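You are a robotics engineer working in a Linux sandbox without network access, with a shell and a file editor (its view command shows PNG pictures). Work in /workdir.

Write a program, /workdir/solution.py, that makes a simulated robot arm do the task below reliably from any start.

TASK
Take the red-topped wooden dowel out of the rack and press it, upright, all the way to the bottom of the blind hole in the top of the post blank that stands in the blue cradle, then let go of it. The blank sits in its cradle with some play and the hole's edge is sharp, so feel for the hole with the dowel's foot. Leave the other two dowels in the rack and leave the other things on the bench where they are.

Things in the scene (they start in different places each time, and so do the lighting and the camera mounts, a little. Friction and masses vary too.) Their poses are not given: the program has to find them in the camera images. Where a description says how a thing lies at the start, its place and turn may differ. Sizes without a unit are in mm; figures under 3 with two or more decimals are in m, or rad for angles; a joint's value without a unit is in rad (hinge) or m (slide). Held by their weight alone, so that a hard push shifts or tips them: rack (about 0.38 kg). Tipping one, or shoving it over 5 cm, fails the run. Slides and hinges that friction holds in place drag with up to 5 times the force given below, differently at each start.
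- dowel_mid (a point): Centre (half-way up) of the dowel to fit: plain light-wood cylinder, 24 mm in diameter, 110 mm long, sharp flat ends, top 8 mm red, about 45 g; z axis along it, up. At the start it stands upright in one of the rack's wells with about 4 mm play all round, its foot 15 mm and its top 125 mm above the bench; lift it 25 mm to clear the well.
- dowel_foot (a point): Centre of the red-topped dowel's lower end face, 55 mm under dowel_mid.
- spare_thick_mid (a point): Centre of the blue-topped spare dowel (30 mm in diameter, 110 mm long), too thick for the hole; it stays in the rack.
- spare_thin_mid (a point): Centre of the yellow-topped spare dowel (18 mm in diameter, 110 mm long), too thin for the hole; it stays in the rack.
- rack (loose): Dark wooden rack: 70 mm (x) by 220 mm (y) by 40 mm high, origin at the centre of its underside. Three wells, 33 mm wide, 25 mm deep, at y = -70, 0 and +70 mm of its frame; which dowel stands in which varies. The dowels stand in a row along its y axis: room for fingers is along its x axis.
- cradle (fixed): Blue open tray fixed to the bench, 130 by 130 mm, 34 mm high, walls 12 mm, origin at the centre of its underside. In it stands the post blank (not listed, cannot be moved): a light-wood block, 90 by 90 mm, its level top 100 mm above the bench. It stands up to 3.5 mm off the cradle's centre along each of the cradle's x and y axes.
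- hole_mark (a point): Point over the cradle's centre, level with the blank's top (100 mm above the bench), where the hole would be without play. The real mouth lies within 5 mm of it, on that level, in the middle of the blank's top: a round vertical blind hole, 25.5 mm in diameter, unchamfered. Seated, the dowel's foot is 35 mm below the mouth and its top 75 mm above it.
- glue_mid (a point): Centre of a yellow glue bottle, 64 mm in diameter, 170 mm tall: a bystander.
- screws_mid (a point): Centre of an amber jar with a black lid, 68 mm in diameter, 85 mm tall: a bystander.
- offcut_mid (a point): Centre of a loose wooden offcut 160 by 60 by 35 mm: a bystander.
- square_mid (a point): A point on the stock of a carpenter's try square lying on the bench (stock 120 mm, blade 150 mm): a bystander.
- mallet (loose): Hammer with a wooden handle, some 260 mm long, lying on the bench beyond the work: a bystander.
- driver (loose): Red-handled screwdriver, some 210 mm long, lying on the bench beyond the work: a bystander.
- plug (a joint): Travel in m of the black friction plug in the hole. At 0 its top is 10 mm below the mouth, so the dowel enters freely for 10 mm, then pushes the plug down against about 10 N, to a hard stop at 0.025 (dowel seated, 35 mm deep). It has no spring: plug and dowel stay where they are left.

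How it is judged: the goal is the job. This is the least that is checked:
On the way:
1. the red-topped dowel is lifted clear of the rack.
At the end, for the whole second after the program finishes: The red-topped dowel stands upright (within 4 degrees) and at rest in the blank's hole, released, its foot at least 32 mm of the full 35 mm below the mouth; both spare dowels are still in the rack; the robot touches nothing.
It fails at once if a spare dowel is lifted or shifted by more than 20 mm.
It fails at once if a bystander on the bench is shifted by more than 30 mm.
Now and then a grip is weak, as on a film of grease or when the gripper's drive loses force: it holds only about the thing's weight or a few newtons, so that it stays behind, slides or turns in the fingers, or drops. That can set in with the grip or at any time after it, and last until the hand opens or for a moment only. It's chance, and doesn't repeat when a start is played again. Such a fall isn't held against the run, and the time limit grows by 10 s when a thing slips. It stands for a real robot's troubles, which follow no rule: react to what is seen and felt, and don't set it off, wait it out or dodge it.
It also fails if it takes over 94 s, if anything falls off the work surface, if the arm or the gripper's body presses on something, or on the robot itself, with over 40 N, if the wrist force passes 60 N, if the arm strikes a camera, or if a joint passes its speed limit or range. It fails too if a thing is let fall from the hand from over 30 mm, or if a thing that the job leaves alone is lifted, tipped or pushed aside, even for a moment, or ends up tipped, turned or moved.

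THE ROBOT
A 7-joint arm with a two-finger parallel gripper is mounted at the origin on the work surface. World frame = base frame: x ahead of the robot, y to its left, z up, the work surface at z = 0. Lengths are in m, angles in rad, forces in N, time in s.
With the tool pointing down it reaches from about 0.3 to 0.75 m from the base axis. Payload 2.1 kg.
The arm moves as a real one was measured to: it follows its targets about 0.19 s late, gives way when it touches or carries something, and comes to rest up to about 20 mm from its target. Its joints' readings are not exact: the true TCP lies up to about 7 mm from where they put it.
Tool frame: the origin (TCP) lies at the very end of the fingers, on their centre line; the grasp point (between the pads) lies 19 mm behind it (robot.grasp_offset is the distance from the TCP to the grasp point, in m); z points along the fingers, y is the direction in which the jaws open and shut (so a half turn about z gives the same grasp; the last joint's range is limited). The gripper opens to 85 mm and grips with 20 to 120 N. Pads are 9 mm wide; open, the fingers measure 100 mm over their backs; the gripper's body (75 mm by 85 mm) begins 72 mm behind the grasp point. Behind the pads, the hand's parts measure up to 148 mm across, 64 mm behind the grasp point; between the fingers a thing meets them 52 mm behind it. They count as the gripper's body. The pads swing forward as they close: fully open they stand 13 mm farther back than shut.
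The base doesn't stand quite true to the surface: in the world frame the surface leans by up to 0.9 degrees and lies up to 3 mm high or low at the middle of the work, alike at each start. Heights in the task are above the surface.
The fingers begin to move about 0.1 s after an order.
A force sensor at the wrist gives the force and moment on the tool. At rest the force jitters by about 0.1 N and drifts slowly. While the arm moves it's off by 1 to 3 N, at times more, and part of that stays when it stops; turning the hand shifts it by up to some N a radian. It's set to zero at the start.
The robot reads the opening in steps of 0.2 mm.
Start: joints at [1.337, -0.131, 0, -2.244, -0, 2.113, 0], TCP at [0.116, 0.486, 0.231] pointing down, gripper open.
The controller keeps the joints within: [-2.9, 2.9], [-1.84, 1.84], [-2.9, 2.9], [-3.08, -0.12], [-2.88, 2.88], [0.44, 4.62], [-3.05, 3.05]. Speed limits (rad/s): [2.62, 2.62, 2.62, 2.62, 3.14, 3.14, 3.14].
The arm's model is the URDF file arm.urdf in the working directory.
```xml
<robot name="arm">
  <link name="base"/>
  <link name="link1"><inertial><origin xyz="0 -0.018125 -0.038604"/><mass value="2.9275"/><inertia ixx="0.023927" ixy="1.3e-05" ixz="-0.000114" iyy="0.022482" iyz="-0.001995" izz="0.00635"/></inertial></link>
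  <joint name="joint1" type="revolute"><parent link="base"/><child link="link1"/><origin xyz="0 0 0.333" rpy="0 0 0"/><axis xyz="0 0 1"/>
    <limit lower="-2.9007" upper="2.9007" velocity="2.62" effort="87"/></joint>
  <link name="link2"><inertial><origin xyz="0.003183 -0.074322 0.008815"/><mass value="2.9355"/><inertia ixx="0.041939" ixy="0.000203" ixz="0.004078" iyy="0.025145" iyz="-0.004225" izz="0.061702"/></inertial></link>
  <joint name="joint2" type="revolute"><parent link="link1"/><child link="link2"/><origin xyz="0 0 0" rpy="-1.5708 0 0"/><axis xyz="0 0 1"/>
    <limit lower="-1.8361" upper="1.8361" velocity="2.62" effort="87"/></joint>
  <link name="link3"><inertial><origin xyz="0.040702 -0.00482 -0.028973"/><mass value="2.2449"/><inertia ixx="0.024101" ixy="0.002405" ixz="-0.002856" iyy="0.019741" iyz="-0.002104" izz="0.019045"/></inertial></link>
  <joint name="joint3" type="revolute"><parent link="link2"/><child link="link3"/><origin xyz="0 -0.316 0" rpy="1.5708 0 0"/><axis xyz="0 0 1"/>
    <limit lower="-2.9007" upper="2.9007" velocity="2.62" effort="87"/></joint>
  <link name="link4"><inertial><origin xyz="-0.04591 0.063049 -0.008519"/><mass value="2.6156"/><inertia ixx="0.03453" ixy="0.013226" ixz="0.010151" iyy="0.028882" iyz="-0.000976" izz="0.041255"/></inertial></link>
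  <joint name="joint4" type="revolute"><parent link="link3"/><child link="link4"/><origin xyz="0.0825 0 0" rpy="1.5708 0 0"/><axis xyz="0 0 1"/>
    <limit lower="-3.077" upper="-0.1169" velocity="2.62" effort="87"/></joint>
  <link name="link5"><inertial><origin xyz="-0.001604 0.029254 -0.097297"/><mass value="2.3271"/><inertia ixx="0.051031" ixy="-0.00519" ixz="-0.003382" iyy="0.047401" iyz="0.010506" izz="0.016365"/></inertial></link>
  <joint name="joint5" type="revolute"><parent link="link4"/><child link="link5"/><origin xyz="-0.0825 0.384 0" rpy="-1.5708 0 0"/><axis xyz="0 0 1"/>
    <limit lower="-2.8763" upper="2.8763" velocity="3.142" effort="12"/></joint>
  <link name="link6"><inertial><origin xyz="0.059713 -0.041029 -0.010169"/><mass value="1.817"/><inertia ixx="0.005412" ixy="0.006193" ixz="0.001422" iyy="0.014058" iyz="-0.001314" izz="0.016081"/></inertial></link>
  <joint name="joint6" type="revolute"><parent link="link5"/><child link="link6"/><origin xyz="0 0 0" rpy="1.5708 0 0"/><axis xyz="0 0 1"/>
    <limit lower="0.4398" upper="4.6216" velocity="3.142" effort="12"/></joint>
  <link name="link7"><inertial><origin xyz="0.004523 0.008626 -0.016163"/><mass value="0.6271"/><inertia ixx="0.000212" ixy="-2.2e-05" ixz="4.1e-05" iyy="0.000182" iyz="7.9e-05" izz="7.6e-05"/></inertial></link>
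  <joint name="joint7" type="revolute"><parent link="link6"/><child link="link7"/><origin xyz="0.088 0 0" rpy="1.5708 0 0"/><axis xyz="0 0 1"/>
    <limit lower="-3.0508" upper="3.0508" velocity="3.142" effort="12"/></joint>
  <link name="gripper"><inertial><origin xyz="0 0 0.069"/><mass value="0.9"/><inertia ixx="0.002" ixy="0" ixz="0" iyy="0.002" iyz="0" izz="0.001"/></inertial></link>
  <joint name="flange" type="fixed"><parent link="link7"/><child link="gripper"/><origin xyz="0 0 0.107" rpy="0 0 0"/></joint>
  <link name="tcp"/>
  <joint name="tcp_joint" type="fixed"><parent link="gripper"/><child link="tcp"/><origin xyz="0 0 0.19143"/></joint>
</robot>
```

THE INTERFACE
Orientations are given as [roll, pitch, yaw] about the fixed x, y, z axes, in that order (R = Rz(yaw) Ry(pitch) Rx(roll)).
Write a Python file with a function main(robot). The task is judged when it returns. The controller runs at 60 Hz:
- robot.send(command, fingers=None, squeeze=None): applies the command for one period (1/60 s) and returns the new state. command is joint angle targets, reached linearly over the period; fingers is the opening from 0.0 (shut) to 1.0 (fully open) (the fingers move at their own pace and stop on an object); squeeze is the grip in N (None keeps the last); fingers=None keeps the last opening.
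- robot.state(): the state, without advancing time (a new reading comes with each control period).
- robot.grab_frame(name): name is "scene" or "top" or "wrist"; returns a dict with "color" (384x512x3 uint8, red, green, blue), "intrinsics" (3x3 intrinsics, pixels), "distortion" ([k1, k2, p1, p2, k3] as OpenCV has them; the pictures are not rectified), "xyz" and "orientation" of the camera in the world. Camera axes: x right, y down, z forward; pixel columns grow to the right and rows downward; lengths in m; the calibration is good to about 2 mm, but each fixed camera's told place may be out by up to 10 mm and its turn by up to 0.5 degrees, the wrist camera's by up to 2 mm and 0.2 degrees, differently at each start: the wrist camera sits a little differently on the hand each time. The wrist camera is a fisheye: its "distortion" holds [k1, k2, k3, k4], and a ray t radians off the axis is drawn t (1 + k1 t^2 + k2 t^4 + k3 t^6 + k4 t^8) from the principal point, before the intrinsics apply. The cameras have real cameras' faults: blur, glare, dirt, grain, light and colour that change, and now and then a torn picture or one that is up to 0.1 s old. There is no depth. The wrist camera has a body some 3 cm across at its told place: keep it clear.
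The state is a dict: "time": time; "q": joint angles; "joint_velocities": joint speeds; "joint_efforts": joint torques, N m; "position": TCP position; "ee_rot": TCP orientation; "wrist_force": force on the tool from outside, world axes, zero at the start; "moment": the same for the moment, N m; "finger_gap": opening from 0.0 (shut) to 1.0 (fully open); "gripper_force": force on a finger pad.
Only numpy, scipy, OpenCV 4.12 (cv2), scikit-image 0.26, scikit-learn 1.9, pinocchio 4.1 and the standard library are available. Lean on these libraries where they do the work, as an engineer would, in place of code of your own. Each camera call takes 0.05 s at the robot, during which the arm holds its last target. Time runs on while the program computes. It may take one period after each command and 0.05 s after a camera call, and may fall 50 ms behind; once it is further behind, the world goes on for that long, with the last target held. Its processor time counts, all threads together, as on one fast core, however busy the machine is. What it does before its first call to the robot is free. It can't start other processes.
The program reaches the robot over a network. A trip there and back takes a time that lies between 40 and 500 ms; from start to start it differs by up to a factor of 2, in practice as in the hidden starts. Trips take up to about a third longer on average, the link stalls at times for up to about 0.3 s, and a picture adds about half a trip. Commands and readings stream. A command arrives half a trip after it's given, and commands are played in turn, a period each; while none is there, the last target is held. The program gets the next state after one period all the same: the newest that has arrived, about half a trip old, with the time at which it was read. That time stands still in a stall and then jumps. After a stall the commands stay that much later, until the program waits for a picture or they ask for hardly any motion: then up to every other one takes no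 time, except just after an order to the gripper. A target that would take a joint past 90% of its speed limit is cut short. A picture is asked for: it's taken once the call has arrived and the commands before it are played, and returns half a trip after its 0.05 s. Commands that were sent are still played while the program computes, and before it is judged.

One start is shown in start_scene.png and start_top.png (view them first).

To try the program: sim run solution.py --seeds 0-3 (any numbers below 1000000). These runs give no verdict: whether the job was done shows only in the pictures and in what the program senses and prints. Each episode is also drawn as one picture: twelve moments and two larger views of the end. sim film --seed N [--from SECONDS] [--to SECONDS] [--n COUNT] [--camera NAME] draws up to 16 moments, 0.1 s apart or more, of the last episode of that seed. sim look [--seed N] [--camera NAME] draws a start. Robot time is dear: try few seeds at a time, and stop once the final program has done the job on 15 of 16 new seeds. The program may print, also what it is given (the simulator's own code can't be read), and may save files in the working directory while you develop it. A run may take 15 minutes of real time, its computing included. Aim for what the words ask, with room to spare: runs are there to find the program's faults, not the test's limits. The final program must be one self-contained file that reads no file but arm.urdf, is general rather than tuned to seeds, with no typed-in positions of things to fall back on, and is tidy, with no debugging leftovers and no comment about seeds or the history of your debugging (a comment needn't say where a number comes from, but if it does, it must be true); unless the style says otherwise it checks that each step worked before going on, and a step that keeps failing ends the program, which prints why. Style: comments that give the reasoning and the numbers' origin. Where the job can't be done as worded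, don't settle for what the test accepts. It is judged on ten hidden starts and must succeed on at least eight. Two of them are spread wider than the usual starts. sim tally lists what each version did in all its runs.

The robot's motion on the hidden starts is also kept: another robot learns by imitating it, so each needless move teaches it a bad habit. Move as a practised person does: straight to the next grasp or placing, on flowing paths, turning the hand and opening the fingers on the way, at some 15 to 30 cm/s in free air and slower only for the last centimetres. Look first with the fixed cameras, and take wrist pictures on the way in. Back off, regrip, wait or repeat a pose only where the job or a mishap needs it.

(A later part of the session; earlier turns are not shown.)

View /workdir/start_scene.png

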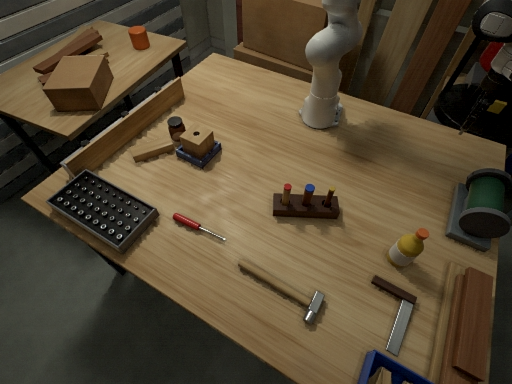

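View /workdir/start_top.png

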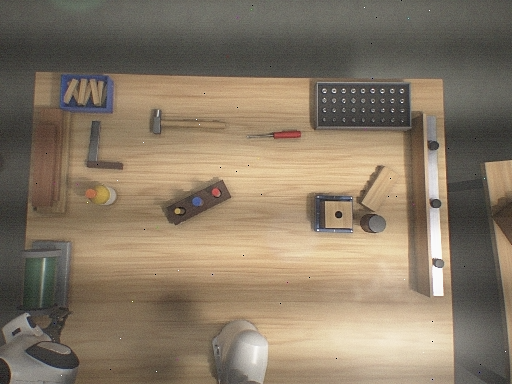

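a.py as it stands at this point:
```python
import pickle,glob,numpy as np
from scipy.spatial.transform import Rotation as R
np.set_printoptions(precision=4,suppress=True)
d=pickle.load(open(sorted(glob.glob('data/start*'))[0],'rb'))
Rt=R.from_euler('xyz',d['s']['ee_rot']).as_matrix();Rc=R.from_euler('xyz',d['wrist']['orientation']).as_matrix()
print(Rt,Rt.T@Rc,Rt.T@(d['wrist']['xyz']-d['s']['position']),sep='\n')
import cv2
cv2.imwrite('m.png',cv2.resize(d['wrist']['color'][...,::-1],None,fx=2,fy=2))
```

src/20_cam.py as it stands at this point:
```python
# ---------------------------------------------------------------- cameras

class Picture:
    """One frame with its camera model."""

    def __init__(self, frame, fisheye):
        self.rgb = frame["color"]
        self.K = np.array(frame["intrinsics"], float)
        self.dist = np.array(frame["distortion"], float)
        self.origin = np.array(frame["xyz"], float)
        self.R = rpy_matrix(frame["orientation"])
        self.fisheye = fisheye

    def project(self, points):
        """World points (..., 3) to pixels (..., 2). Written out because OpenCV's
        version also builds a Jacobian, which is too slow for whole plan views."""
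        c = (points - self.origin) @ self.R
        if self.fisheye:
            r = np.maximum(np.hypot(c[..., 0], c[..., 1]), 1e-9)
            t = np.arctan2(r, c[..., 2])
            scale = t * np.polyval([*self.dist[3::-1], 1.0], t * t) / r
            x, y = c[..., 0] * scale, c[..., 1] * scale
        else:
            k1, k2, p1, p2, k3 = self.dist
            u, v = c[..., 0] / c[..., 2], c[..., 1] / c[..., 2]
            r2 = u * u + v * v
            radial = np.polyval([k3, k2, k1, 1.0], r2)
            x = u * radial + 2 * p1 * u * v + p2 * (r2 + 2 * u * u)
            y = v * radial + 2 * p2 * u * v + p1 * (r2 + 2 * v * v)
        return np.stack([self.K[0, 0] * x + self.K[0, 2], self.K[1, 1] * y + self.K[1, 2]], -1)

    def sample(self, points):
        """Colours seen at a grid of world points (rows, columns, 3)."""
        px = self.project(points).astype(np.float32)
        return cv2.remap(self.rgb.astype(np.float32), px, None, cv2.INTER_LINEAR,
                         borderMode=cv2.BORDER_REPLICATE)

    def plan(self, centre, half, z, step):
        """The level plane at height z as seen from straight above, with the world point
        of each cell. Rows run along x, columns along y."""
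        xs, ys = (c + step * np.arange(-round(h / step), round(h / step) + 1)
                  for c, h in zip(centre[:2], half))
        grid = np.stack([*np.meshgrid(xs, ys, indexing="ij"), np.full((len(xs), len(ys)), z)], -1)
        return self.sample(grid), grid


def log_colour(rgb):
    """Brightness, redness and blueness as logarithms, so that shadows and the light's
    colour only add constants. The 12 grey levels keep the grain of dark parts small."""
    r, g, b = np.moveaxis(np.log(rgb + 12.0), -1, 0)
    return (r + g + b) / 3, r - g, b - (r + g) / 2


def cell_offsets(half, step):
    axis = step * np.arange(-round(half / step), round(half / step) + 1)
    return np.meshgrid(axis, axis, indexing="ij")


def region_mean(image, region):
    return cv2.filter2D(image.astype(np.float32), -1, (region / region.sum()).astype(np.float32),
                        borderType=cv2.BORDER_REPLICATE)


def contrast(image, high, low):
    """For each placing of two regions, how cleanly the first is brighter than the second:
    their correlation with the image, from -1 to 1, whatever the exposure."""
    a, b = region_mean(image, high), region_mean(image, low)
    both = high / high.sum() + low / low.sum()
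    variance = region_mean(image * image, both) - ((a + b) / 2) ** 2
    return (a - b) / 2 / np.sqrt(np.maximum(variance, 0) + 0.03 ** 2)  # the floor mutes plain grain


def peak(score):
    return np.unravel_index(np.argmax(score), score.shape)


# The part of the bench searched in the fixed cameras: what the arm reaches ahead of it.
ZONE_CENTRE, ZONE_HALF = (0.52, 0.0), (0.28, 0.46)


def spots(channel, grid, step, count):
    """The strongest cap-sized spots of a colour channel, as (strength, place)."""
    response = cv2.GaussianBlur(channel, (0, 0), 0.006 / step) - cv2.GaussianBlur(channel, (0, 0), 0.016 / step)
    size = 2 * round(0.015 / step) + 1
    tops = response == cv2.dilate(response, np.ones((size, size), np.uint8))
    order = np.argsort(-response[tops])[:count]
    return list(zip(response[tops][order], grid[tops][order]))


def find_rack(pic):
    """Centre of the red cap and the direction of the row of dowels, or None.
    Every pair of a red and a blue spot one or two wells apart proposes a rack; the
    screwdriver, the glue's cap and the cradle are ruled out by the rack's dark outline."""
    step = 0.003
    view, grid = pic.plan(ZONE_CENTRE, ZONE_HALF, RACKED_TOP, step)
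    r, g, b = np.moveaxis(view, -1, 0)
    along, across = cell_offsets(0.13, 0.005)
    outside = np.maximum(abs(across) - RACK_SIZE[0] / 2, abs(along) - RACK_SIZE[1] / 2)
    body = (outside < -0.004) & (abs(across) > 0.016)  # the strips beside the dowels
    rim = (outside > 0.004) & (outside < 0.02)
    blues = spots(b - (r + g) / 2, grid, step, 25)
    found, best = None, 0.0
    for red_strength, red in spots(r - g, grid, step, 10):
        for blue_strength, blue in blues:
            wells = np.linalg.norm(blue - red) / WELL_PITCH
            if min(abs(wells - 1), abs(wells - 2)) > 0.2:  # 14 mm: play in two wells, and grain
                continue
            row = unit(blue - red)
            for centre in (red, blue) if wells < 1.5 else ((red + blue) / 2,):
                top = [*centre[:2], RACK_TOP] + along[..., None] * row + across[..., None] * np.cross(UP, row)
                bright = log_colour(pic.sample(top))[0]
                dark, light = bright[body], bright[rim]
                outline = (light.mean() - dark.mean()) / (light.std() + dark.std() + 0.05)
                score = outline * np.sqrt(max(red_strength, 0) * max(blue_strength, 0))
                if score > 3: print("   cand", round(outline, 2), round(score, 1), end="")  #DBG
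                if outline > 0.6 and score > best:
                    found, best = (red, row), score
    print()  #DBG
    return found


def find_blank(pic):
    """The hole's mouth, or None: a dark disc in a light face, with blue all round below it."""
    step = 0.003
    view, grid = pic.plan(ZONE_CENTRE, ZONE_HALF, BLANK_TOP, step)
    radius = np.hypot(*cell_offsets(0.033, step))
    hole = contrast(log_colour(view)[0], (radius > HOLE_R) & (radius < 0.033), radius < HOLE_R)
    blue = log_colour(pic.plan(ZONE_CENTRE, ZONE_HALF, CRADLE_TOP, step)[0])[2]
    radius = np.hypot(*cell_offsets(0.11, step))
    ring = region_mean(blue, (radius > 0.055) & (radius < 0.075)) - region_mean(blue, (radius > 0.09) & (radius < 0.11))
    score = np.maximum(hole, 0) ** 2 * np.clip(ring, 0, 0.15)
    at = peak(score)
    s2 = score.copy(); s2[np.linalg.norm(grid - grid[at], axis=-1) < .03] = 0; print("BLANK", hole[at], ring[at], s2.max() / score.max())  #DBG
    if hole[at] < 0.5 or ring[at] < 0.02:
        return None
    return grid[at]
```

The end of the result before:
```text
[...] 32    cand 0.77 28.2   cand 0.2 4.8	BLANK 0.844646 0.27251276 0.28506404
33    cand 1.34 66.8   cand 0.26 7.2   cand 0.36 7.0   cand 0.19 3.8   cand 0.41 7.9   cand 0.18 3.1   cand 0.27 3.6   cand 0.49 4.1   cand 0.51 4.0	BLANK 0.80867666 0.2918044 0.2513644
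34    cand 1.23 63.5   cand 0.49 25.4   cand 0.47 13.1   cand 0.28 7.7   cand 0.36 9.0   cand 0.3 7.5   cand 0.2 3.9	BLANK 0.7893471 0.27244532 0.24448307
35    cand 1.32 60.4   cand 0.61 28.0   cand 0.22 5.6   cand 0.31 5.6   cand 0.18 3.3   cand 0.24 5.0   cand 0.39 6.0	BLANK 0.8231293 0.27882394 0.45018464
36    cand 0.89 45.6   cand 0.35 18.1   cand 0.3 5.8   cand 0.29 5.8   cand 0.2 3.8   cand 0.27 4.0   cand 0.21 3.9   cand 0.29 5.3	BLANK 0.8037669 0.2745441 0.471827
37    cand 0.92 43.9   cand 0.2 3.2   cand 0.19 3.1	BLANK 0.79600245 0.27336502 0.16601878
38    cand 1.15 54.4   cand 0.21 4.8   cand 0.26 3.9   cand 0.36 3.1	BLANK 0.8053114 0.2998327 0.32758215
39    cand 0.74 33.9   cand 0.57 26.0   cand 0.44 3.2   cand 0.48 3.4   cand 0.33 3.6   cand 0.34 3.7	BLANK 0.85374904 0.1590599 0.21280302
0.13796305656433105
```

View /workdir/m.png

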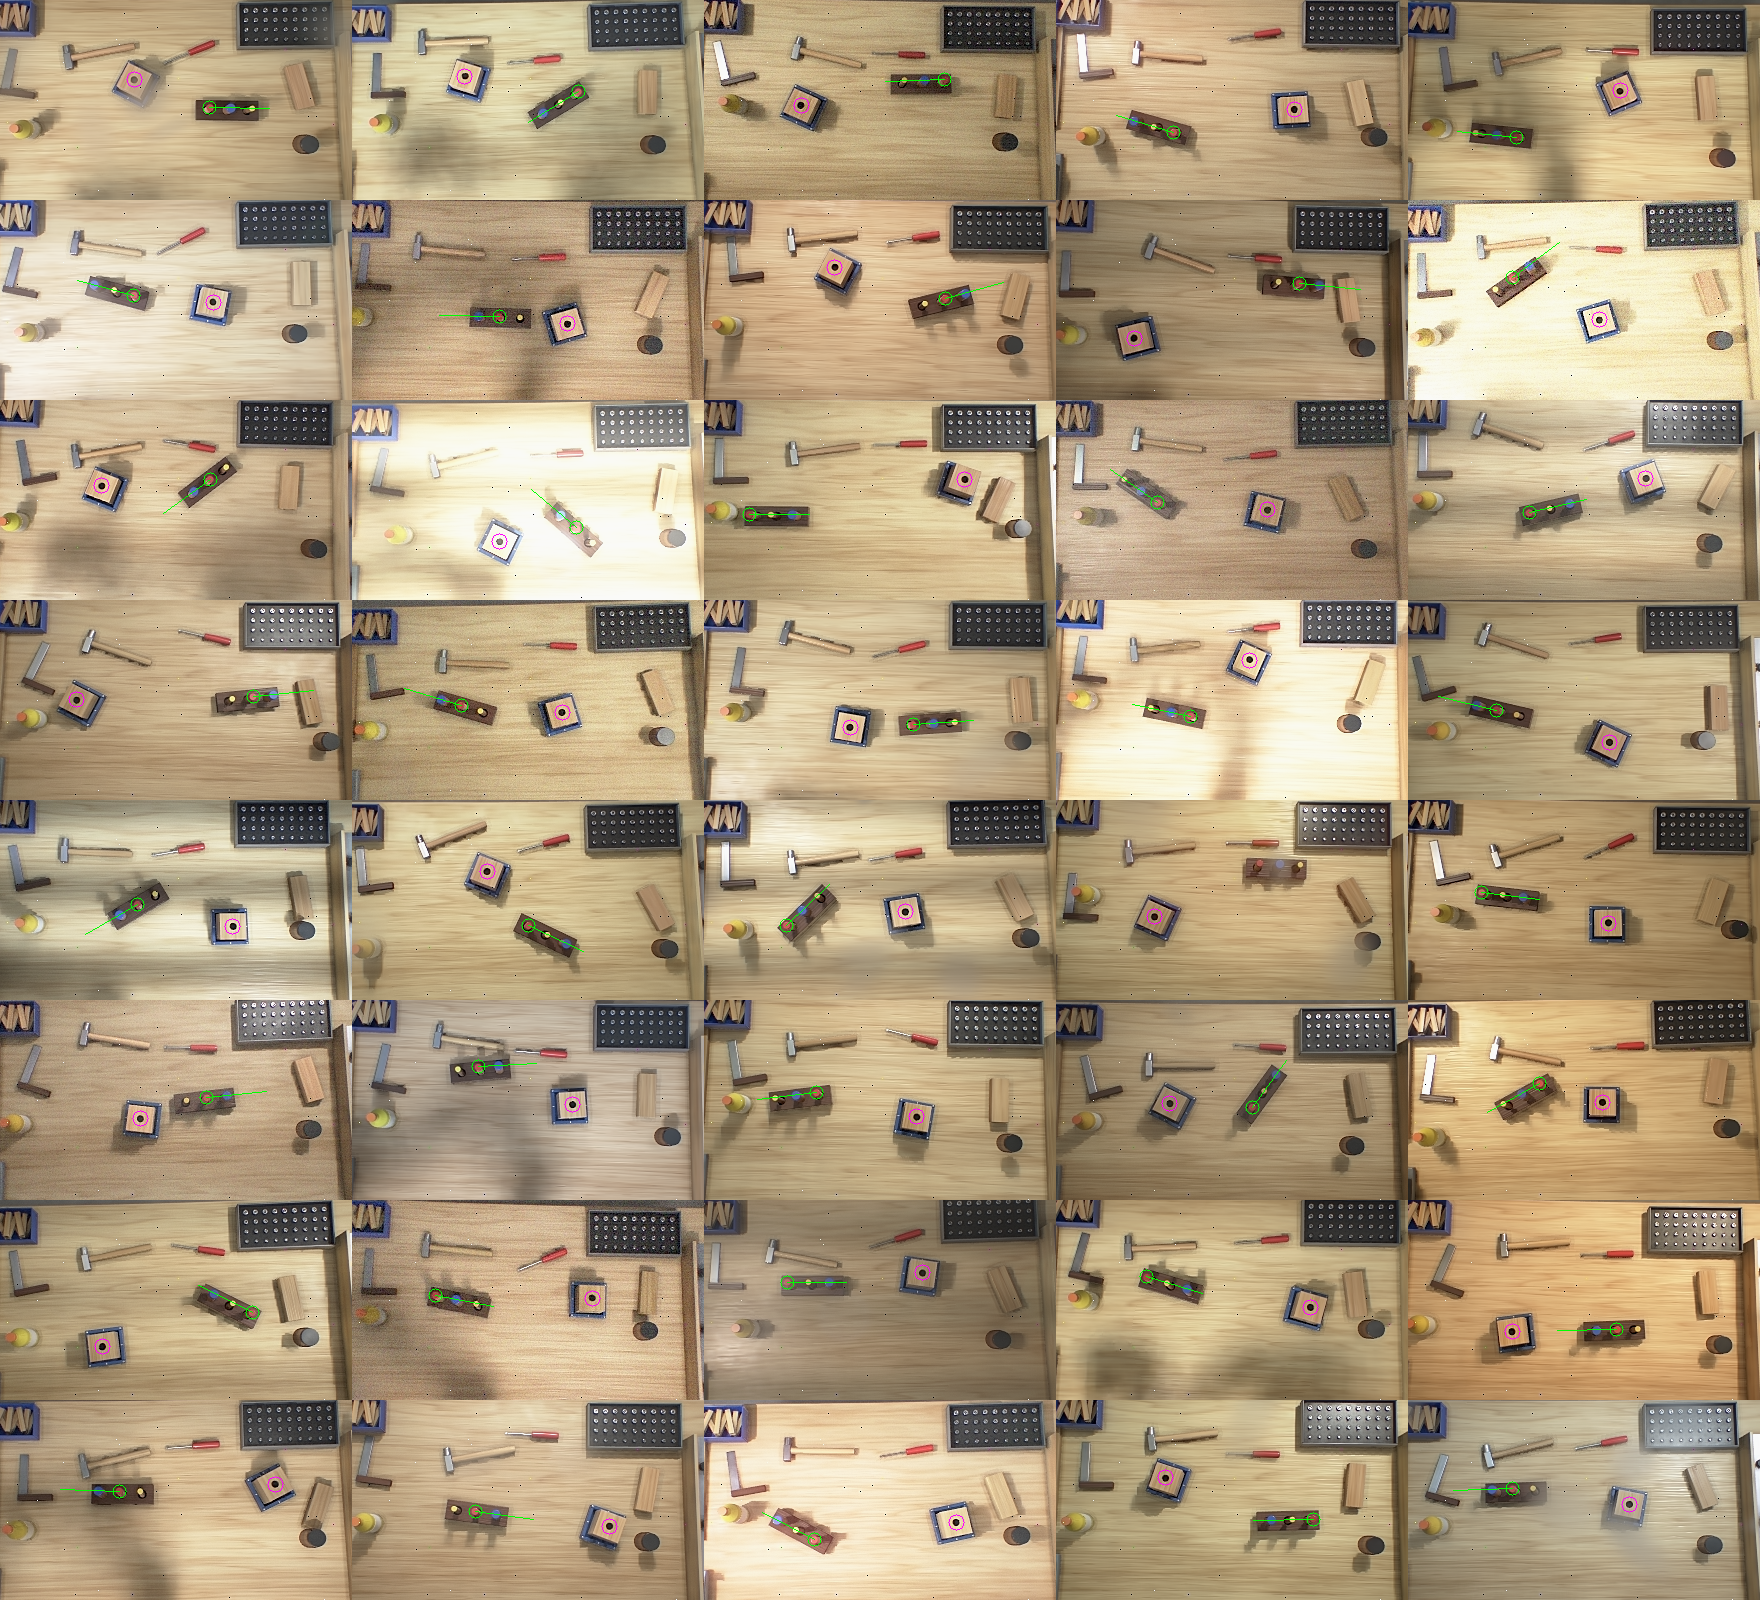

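```bash
cd /workdir; sed -i 's/if outline > 0.6 and score > best/if outline > 0.4 and score > best/; s/found, best = None, 0.0/found, best = None, 10.0  # true racks score 15 to 140/; /#DBG/d' src/20_cam.py
cat > rec.py <<'E'

import pickle as _pk, time as _tm
class _Rec:
    def __init__(s,r): s.r=r; s.log=[]; s.frames=[]; s.grasp_offset=r.grasp_offset; s.marks=[]
    def send(s,c,fingers=None,squeeze=None):
        st=s.r.send(c,fingers=fingers,squeeze=squeeze); s.log.append((np.array(c),fingers,st)); return st
    def state(s): return s.r.state()
    def grab_frame(s,n):
        f=s.r.grab_frame(n); s.frames.append((n,len(s.log),f,s.r.state())); return f
_main=main
def main(robot):
    r=_Rec(robot)
    try: _main(r)
    finally:
        n=f'data/run_{_tm.time_ns()}.pkl'; print(n); _pk.dump((r.log,r.frames),open(n,'wb'))
E
cat > p1.py <<'E'
model=pin.buildModelFromUrdf('arm.urdf'); data=model.createData(); fid=model.getFrameId('tcp')
def fk(q):
    pin.framesForwardKinematics(model,data,q); M=data.oMf[fid]; return M.translation.copy(),M.rotation.copy()
def ik(p,R,q):
    q=q.copy()
    for _ in range(3):
        p0,R0=fk(q); e=np.r_[p-p0,pin.log3(R@R0.T)]
        J=pin.computeFrameJacobian(model,data,q,fid,pin.LOCAL_WORLD_ALIGNED); J[:,2]=0
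        q+=J.T@np.linalg.solve(J@J.T+1e-6*np.eye(6),e)
    return q
def main(robot):
    top=Picture(robot.grab_frame('top'),False); robot.grab_frame('scene')
    red,row=find_rack(top); hole=find_blank(top); print(red,row,hole)
    S={'q':robot.state()['q'].copy(),'p':robot.state()['position'].copy(),'y':1.337}
    def go(p,y,T,f=None,lin=False,sq=None):
        p0,y0=S['p'],S['y']; n=int(T*60)
        for i in range(1,n+1):
            s=i/n; s=s if lin else s**3*(10-15*s+6*s*s)
            S['q']=ik(p0+(p-p0)*s,rpy_matrix([np.pi,0,y0+(y-y0)*s]),S['q']); robot.send(S['q'],fingers=f,squeeze=sq)
        S['p'],S['y']=p,y
    y=np.arctan2(row[1],row[0])%np.pi
    a=red+[0,0,.08]
    go(a,y,3); go(a,y,1); robot.grab_frame('wrist')
    for d in ([.02,0,0],[-.02,0,0],[0,.02,0],[0,-.02,0],[0,0,-.02],[0,0,.02]):
        go(S['p']+d,y,1.3,lin=True); go(S['p'],y,.5)
    go(red+[0,0,.03],y,1,f=.7); go(S['p'],y,.5); robot.grab_frame('wrist')
    go(a,y,.7); go(hole+[0,0,.10],y,2,f=.28);go(S['p'],y,.7); robot.grab_frame('wrist')
E
cat src/10* src/20* p1.py rec.py > probe1.py; sim run probe1.py --seeds 0; python3 -c "import matplotlib"
```

```text
seed 0: ran (22.89 s, 0.18 s of it while the program computed)
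  peaks (forces smoothed over 0.04 s; joint_speed as a share of its limit): {'wrist_N': 0.89, 'joint_speed': 0.5}
  printed:
    [ 0.532 -0.156  0.125] [-0.04343722 -0.99905616  0.        ] [0.631 0.102 0.1  ]
    data/run_1799217540102093063.pkl
seed 0 drawn, picture: /workdir/pics/film_3_0.png
1 run
Traceback (most recent call last):
  File "<string>", line 1, in <module>
    import matplotlib
ModuleNotFoundError: No module named 'matplotlib'
```

```bash
cd /workdir; cat > tools.py <<'E'
import pickle,glob,numpy as np,cv2,pinocchio as pin
np.set_printoptions(precision=4,suppress=True,linewidth=200)
model=pin.buildModelFromUrdf('arm.urdf'); data=model.createData(); fid=model.getFrameId('tcp')
def fk(q):
    pin.framesForwardKinematics(model,data,q); M=data.oMf[fid]; return M.translation.copy(),M.rotation.copy()
def load(i=-1):
    log,fr=pickle.load(open(sorted(glob.glob('data/run*'))[i] if isinstance(i,int) else i,'rb'))
    D={k:np.array([l[2][k] for l in log]) for k in log[0][2]}; D['cmd']=np.array([l[0] for l in log]); D['pc']=np.array([fk(q)[0] for q in D['cmd']])
    return D,fr
def plot(t,panels,fn='m.png',W=1600,H=200):
    out=[]
    cols=[(0,0,220),(0,150,0),(220,0,0),(0,160,200),(200,0,200),(160,160,0),(0,0,0)]
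    for name,Y in panels:
        Y=np.array(Y).reshape(len(t),-1); im=np.full((H,W,3),255,np.uint8); lo,hi=Y.min(),Y.max()+1e-9
        X=60+(t-t[0])/(t[-1]-t[0])*(W-70); f=lambda y:H-15-(y-lo)/(hi-lo)*(H-30)
        for s in range(int(np.ceil(t[0])),int(t[-1])+1):
            x=int(60+(s-t[0])/(t[-1]-t[0])*(W-70)); cv2.line(im,(x,0),(x,H),(225,)*3); cv2.putText(im,str(s),(x,H-2),0,.35,(0,0,0))
        for v in np.linspace(lo,hi,5): cv2.line(im,(60,int(f(v))),(W,int(f(v))),(225,)*3); cv2.putText(im,f'{v:.3g}',(2,int(f(v))+4),0,.4,(0,0,0))
        if lo<0<hi: cv2.line(im,(60,int(f(0))),(W,int(f(0))),(150,)*3)
        for j in range(Y.shape[1]): cv2.polylines(im,[np.c_[X,f(Y[:,j])].astype(np.int32)],False,cols[j],1,cv2.LINE_AA)
        cv2.putText(im,name,(70,12),0,.5,(0,0,0)); out.append(im)
    cv2.imwrite(fn,np.vstack(out))
E
cat > a.py <<'E'
from tools import *
D,fr=load(); t=D['time']; m=(t>3.3)&(t<17)
p0=D['pc'][m][30]
g=np.array([pin.computeGeneralizedGravity(model,data,q).copy() for q in D['q']])
plot(t[m],[('xyz'[i],1e3*np.c_[D['pc'][m,i]-p0[i],D['position'][m,i]-p0[i]]) for i in range(3)]+[('qerr mrad',1e3*(D['cmd']-D['q'])[m]),('q mrad',1e3*(D['q'][m]-D['q'][m][60])),('tau-g',(D['joint_efforts']-g)[m]),('F',D['wrist_force'][m])])
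cv2.imwrite('w.png',np.hstack([f[2]['color'][...,::-1] for f in fr if f[0]=='wrist']))
E
python3 a.py
```

View /workdir/m.png

View /workdir/w.png

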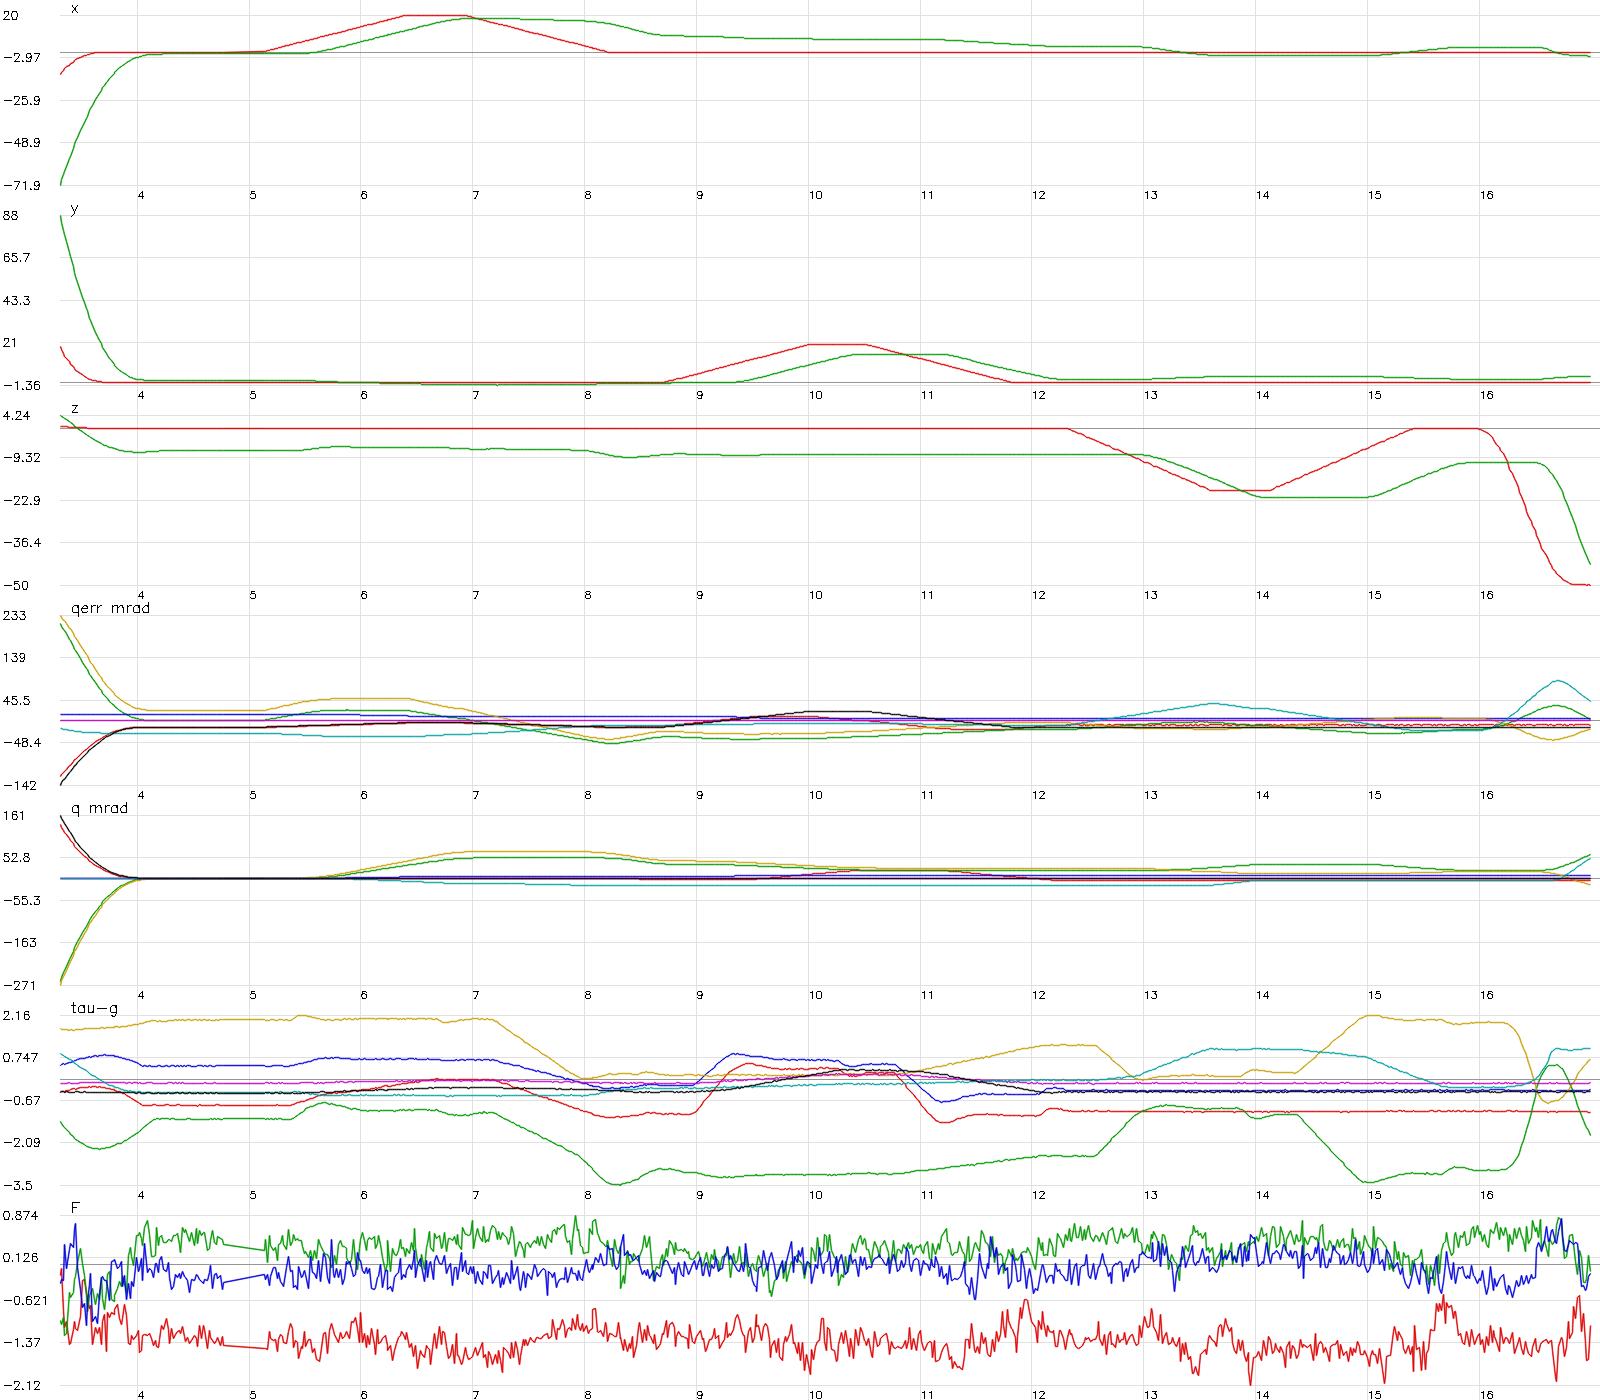

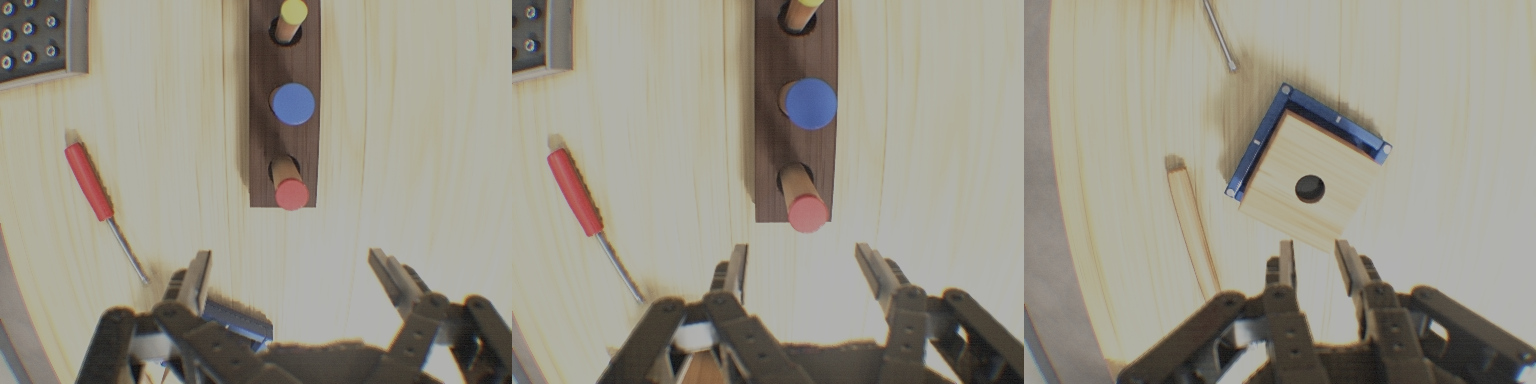

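```bash
cd /workdir; cat > a.py <<'E'
from tools import *
D,fr=load(); t=D['time']; N=len(t)
g=np.array([pin.rnea(model,data,q,v,0*v).copy() for q,v in zip(D['q'],D['joint_velocities'])])
print([(f[0],f[1]) for f in fr], np.unique(np.round(np.diff(t)*60,1),return_counts=True))
for frame in ('gripper','tcp'):
  J=np.array([pin.computeFrameJacobian(model,data,q,model.getFrameId(frame),pin.LOCAL_WORLD_ALIGNED).copy() for q in D['q']])
  for d in range(10,20):
    idx=np.array([i for i in range(30,N) if all(not (f[1]-2<i<f[1]+25) for f in fr)])
    A=[];b=[]
    for i in idx:
        e=D['cmd'][i-d]-D['q'][i]; v=D['joint_velocities'][i]; Jp,Jr=J[i,:3],J[i,3:]
        A.append(np.c_[np.diag(e),Jp.T@Jp@e,Jr.T@Jr@e,-np.diag(v),-Jp.T@Jp@v,-Jr.T@Jr@v,np.eye(7),Jp[2]]); b.append(D['joint_efforts'][i]-g[i])
    A=np.vstack(A);b=np.hstack(b); x=np.linalg.lstsq(A,b,rcond=None)[0]
    print(frame,d,(A@x-b).std().round(3),x.round(1))
v=D['joint_velocities']; r=D['joint_efforts']-g
for j in range(7):
    print(j,[ (r[m,j].mean().round(2),r[m,j].std().round(2),m.sum()) for m in ((v[:,j]>.008)&(v[:,j]<.15),(v[:,j]<-.008)&(v[:,j]>-.15),(v[:,j]>.15),(v[:,j]<-.15)) if m.any()])
E
python3 a.py | sed 's/np.float64//g;s/np.int64//g'
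```

```text
[('top', 0), ('scene', 0), ('wrist', 240), ('wrist', 978), ('wrist', 1182)] (array([ 0.5,  1. ,  1.5, 21. , 22. ]), array([243, 694, 242,   1,   1]))
gripper 10 0.227 [   12.8    28.     72.2    16.7 -1418.3    25.6    14.4   222.8     3.9     2.8     7.      5.1     4.      8.4     3.2     2.9    35.     -2.6    -0.5    -1.2    -0.4     0.9     0.      0.2
    -0.1    -0.9]
gripper 11 0.195 [   16.1    28.8    68.2    18.6 -1109.7    26.1    14.6   254.7     5.3     3.2     7.1     1.9     4.5     6.6     3.2     2.7    37.6    -1.7    -0.5    -1.1    -0.4     0.8     0.      0.2
    -0.1    -0.9]
gripper 12 0.162 [  20.6   29.4   63.9   20.5 -897.6   26.3   14.3  289.3    7.2    3.6    7.1   -2.6    4.8    4.6    3.1    2.3   39.7   -0.9   -0.4   -0.9   -0.3    0.8    0.     0.2   -0.1   -0.9]
gripper 13 0.13 [  26.3   29.8   59.4   22.4 -826.4   26.1   13.3  325.     9.7    4.1    7.1   -8.4    5.1    2.7    2.9    1.9   40.8    0.    -0.4   -0.8   -0.3    0.6    0.     0.2   -0.1   -0.9]
gripper 14 0.107 [  32.9   30.2   55.    24.1 -931.3   25.5   11.6  359.4   12.6    4.4    7.1  -15.3    5.3    1.     2.5    1.5   40.5    0.8   -0.3   -0.6   -0.3    0.5    0.     0.1   -0.1   -0.8]
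gripper 15 0.107 [   39.1    30.6    51.3    25.4 -1224.7    24.5     9.7   389.5    15.7     4.5     7.    -23.2     5.3    -0.5     1.9     1.     38.5     1.3    -0.3    -0.3    -0.3     0.4     0.      0.1
    -0.1    -0.7]
gripper 16 0.133 [   43.3    31.3    49.     26.3 -1683.2    23.5     7.7   411.7    18.6     4.2     7.    -31.3     5.1    -1.4     1.3     0.7    34.7     1.5    -0.3    -0.1    -0.3     0.2     0.      0.
    -0.1    -0.4]
gripper 17 0.173 [   44.4    32.3    48.3    26.6 -2249.9    22.5     6.2   423.4    20.9     3.6     6.9   -39.      4.7    -1.7     0.7     0.4    29.1     1.3    -0.3     0.2    -0.3    -0.      0.     -0.
    -0.1     0. ]
gripper 18 0.216 [   42.7    33.6    49.2    26.5 -2852.5    21.7     5.2   424.3    22.5     2.7     6.8   -45.6     4.1    -1.6     0.1     0.3    22.2     0.9    -0.3     0.5    -0.3    -0.3     0.     -0.1
    -0.1     0.5]
gripper 19 0.256 [   39.6    34.7    51.2    26.1 -3427.1    21.      4.6   416.4    23.4     1.8     6.5   -50.5     3.5    -1.1    -0.5     0.2    14.8     0.2    -0.3     0.8    -0.3    -0.5     0.     -0.2
    -0.1     1.1]
tcp 10 0.27 [    29.2     41.7     79.      14.5 -14163.6     28.4     17.9    147.4     -2.2      5.9      9.4    -34.2      3.8     35.8      5.1      3.6     21.9     -4.5     -0.4     -1.2     -0.5      0.9
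      0.1      0.3     -0.1     -0.5]
tcp 11 0.246 [    34.3     44.6     76.4     16.2 -12747.9     29.4     19.3    167.7     -1.8      6.3      9.7    -37.       4.2     32.3      5.3      3.5     23.7     -4.      -0.3     -1.      -0.5      0.8
      0.1      0.3     -0.1     -0.3]
tcp 12 0.224 [    40.2     47.6     73.5     18.  -11293.7     30.2     20.2    189.3     -1.1      6.6      9.9    -40.6      4.6     28.4      5.4      3.4     25.1     -3.5     -0.3     -0.7     -0.4      0.7
      0.1      0.2     -0.1     -0.1]
tcp 13 0.205 [   46.7    50.5    70.3    19.9 -9898.1    30.7    20.7   211.2    -0.      6.9    10.1   -45.      4.9    24.2     5.3     3.1    25.8    -3.     -0.2    -0.5    -0.4     0.5     0.1     0.2
    -0.1     0.1]
tcp 14 0.195 [   52.8    53.4    67.2    21.6 -8678.8    30.8    20.6   231.7     1.3     6.9    10.1   -50.1     5.2    20.3     5.1     2.8    25.6    -2.6    -0.2    -0.1    -0.4     0.3     0.1     0.2
    -0.1     0.4]
tcp 15 0.198 [   57.1    56.1    64.5    23.  -7753.8    30.7    20.2   249.      2.9     6.4    10.    -55.7     5.2    16.7     4.7     2.4    24.2    -2.4    -0.2     0.2    -0.4     0.1     0.1     0.1
    -0.1     0.8]
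tcp 16 0.214 [   58.3    58.5    62.6    24.1 -7208.3    30.4    19.6   261.4     4.3     5.5     9.8   -61.2     5.1    13.9     4.1     2.     21.7    -2.3    -0.2     0.5    -0.4    -0.1     0.1     0.1
    -0.1     1.3]
tcp 17 0.239 [   55.9    60.5    61.8    24.7 -7070.7    30.     19.    267.7     5.6     4.3     9.4   -66.1     4.9    12.2     3.5     1.6    18.1    -2.4    -0.2     0.9    -0.4    -0.4     0.1     0.
    -0.1     1.9]
tcp 18 0.269 [   51.1    61.9    61.9    24.8 -7299.9    29.5    18.5   268.3     6.7     3.      8.8   -70.1     4.5    11.4     2.8     1.3    13.8    -2.6    -0.2     1.3    -0.4    -0.7     0.1    -0.
    -0.1     2.5]
tcp 19 0.298 [   45.6    62.5    62.6    24.7 -7803.7    28.9    17.9   264.1     7.6     1.9     8.    -72.9     4.     11.3     2.      1.      9.1    -2.9    -0.3     1.6    -0.4    -0.9     0.1    -0.1
    -0.1     3.1]
0 [((0.33), (0.68), (85)), ((-1.1), (0.39), (96)), ((0.52), (1.01), (73)), ((-1.13), (1.17), (129))]
1 [((-0.99), (0.65), (239)), ((-3.15), (0.92), (191)), ((-1.09), (1.05), (117)), ((-2.86), (1.26), (68))]
2 [((0.83), (0.03), (10)), ((-1.48), (0.5), (46))]
3 [((2.06), (0.44), (194)), ((0.11), (0.3), (243)), ((2.16), (0.34), (123)), ((0.12), (0.35), (58))]
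4 []
5 [((1.05), (0.04), (73)), ((-0.54), (0.03), (150)), ((1.07), (0.07), (25)), ((-0.53), (0.04), (16))]
6 [((0.44), (0.03), (22)), ((-0.44), (0.02), (27)), ((0.44), (0.02), (69)), ((-0.45), (0.04), (132))]
```

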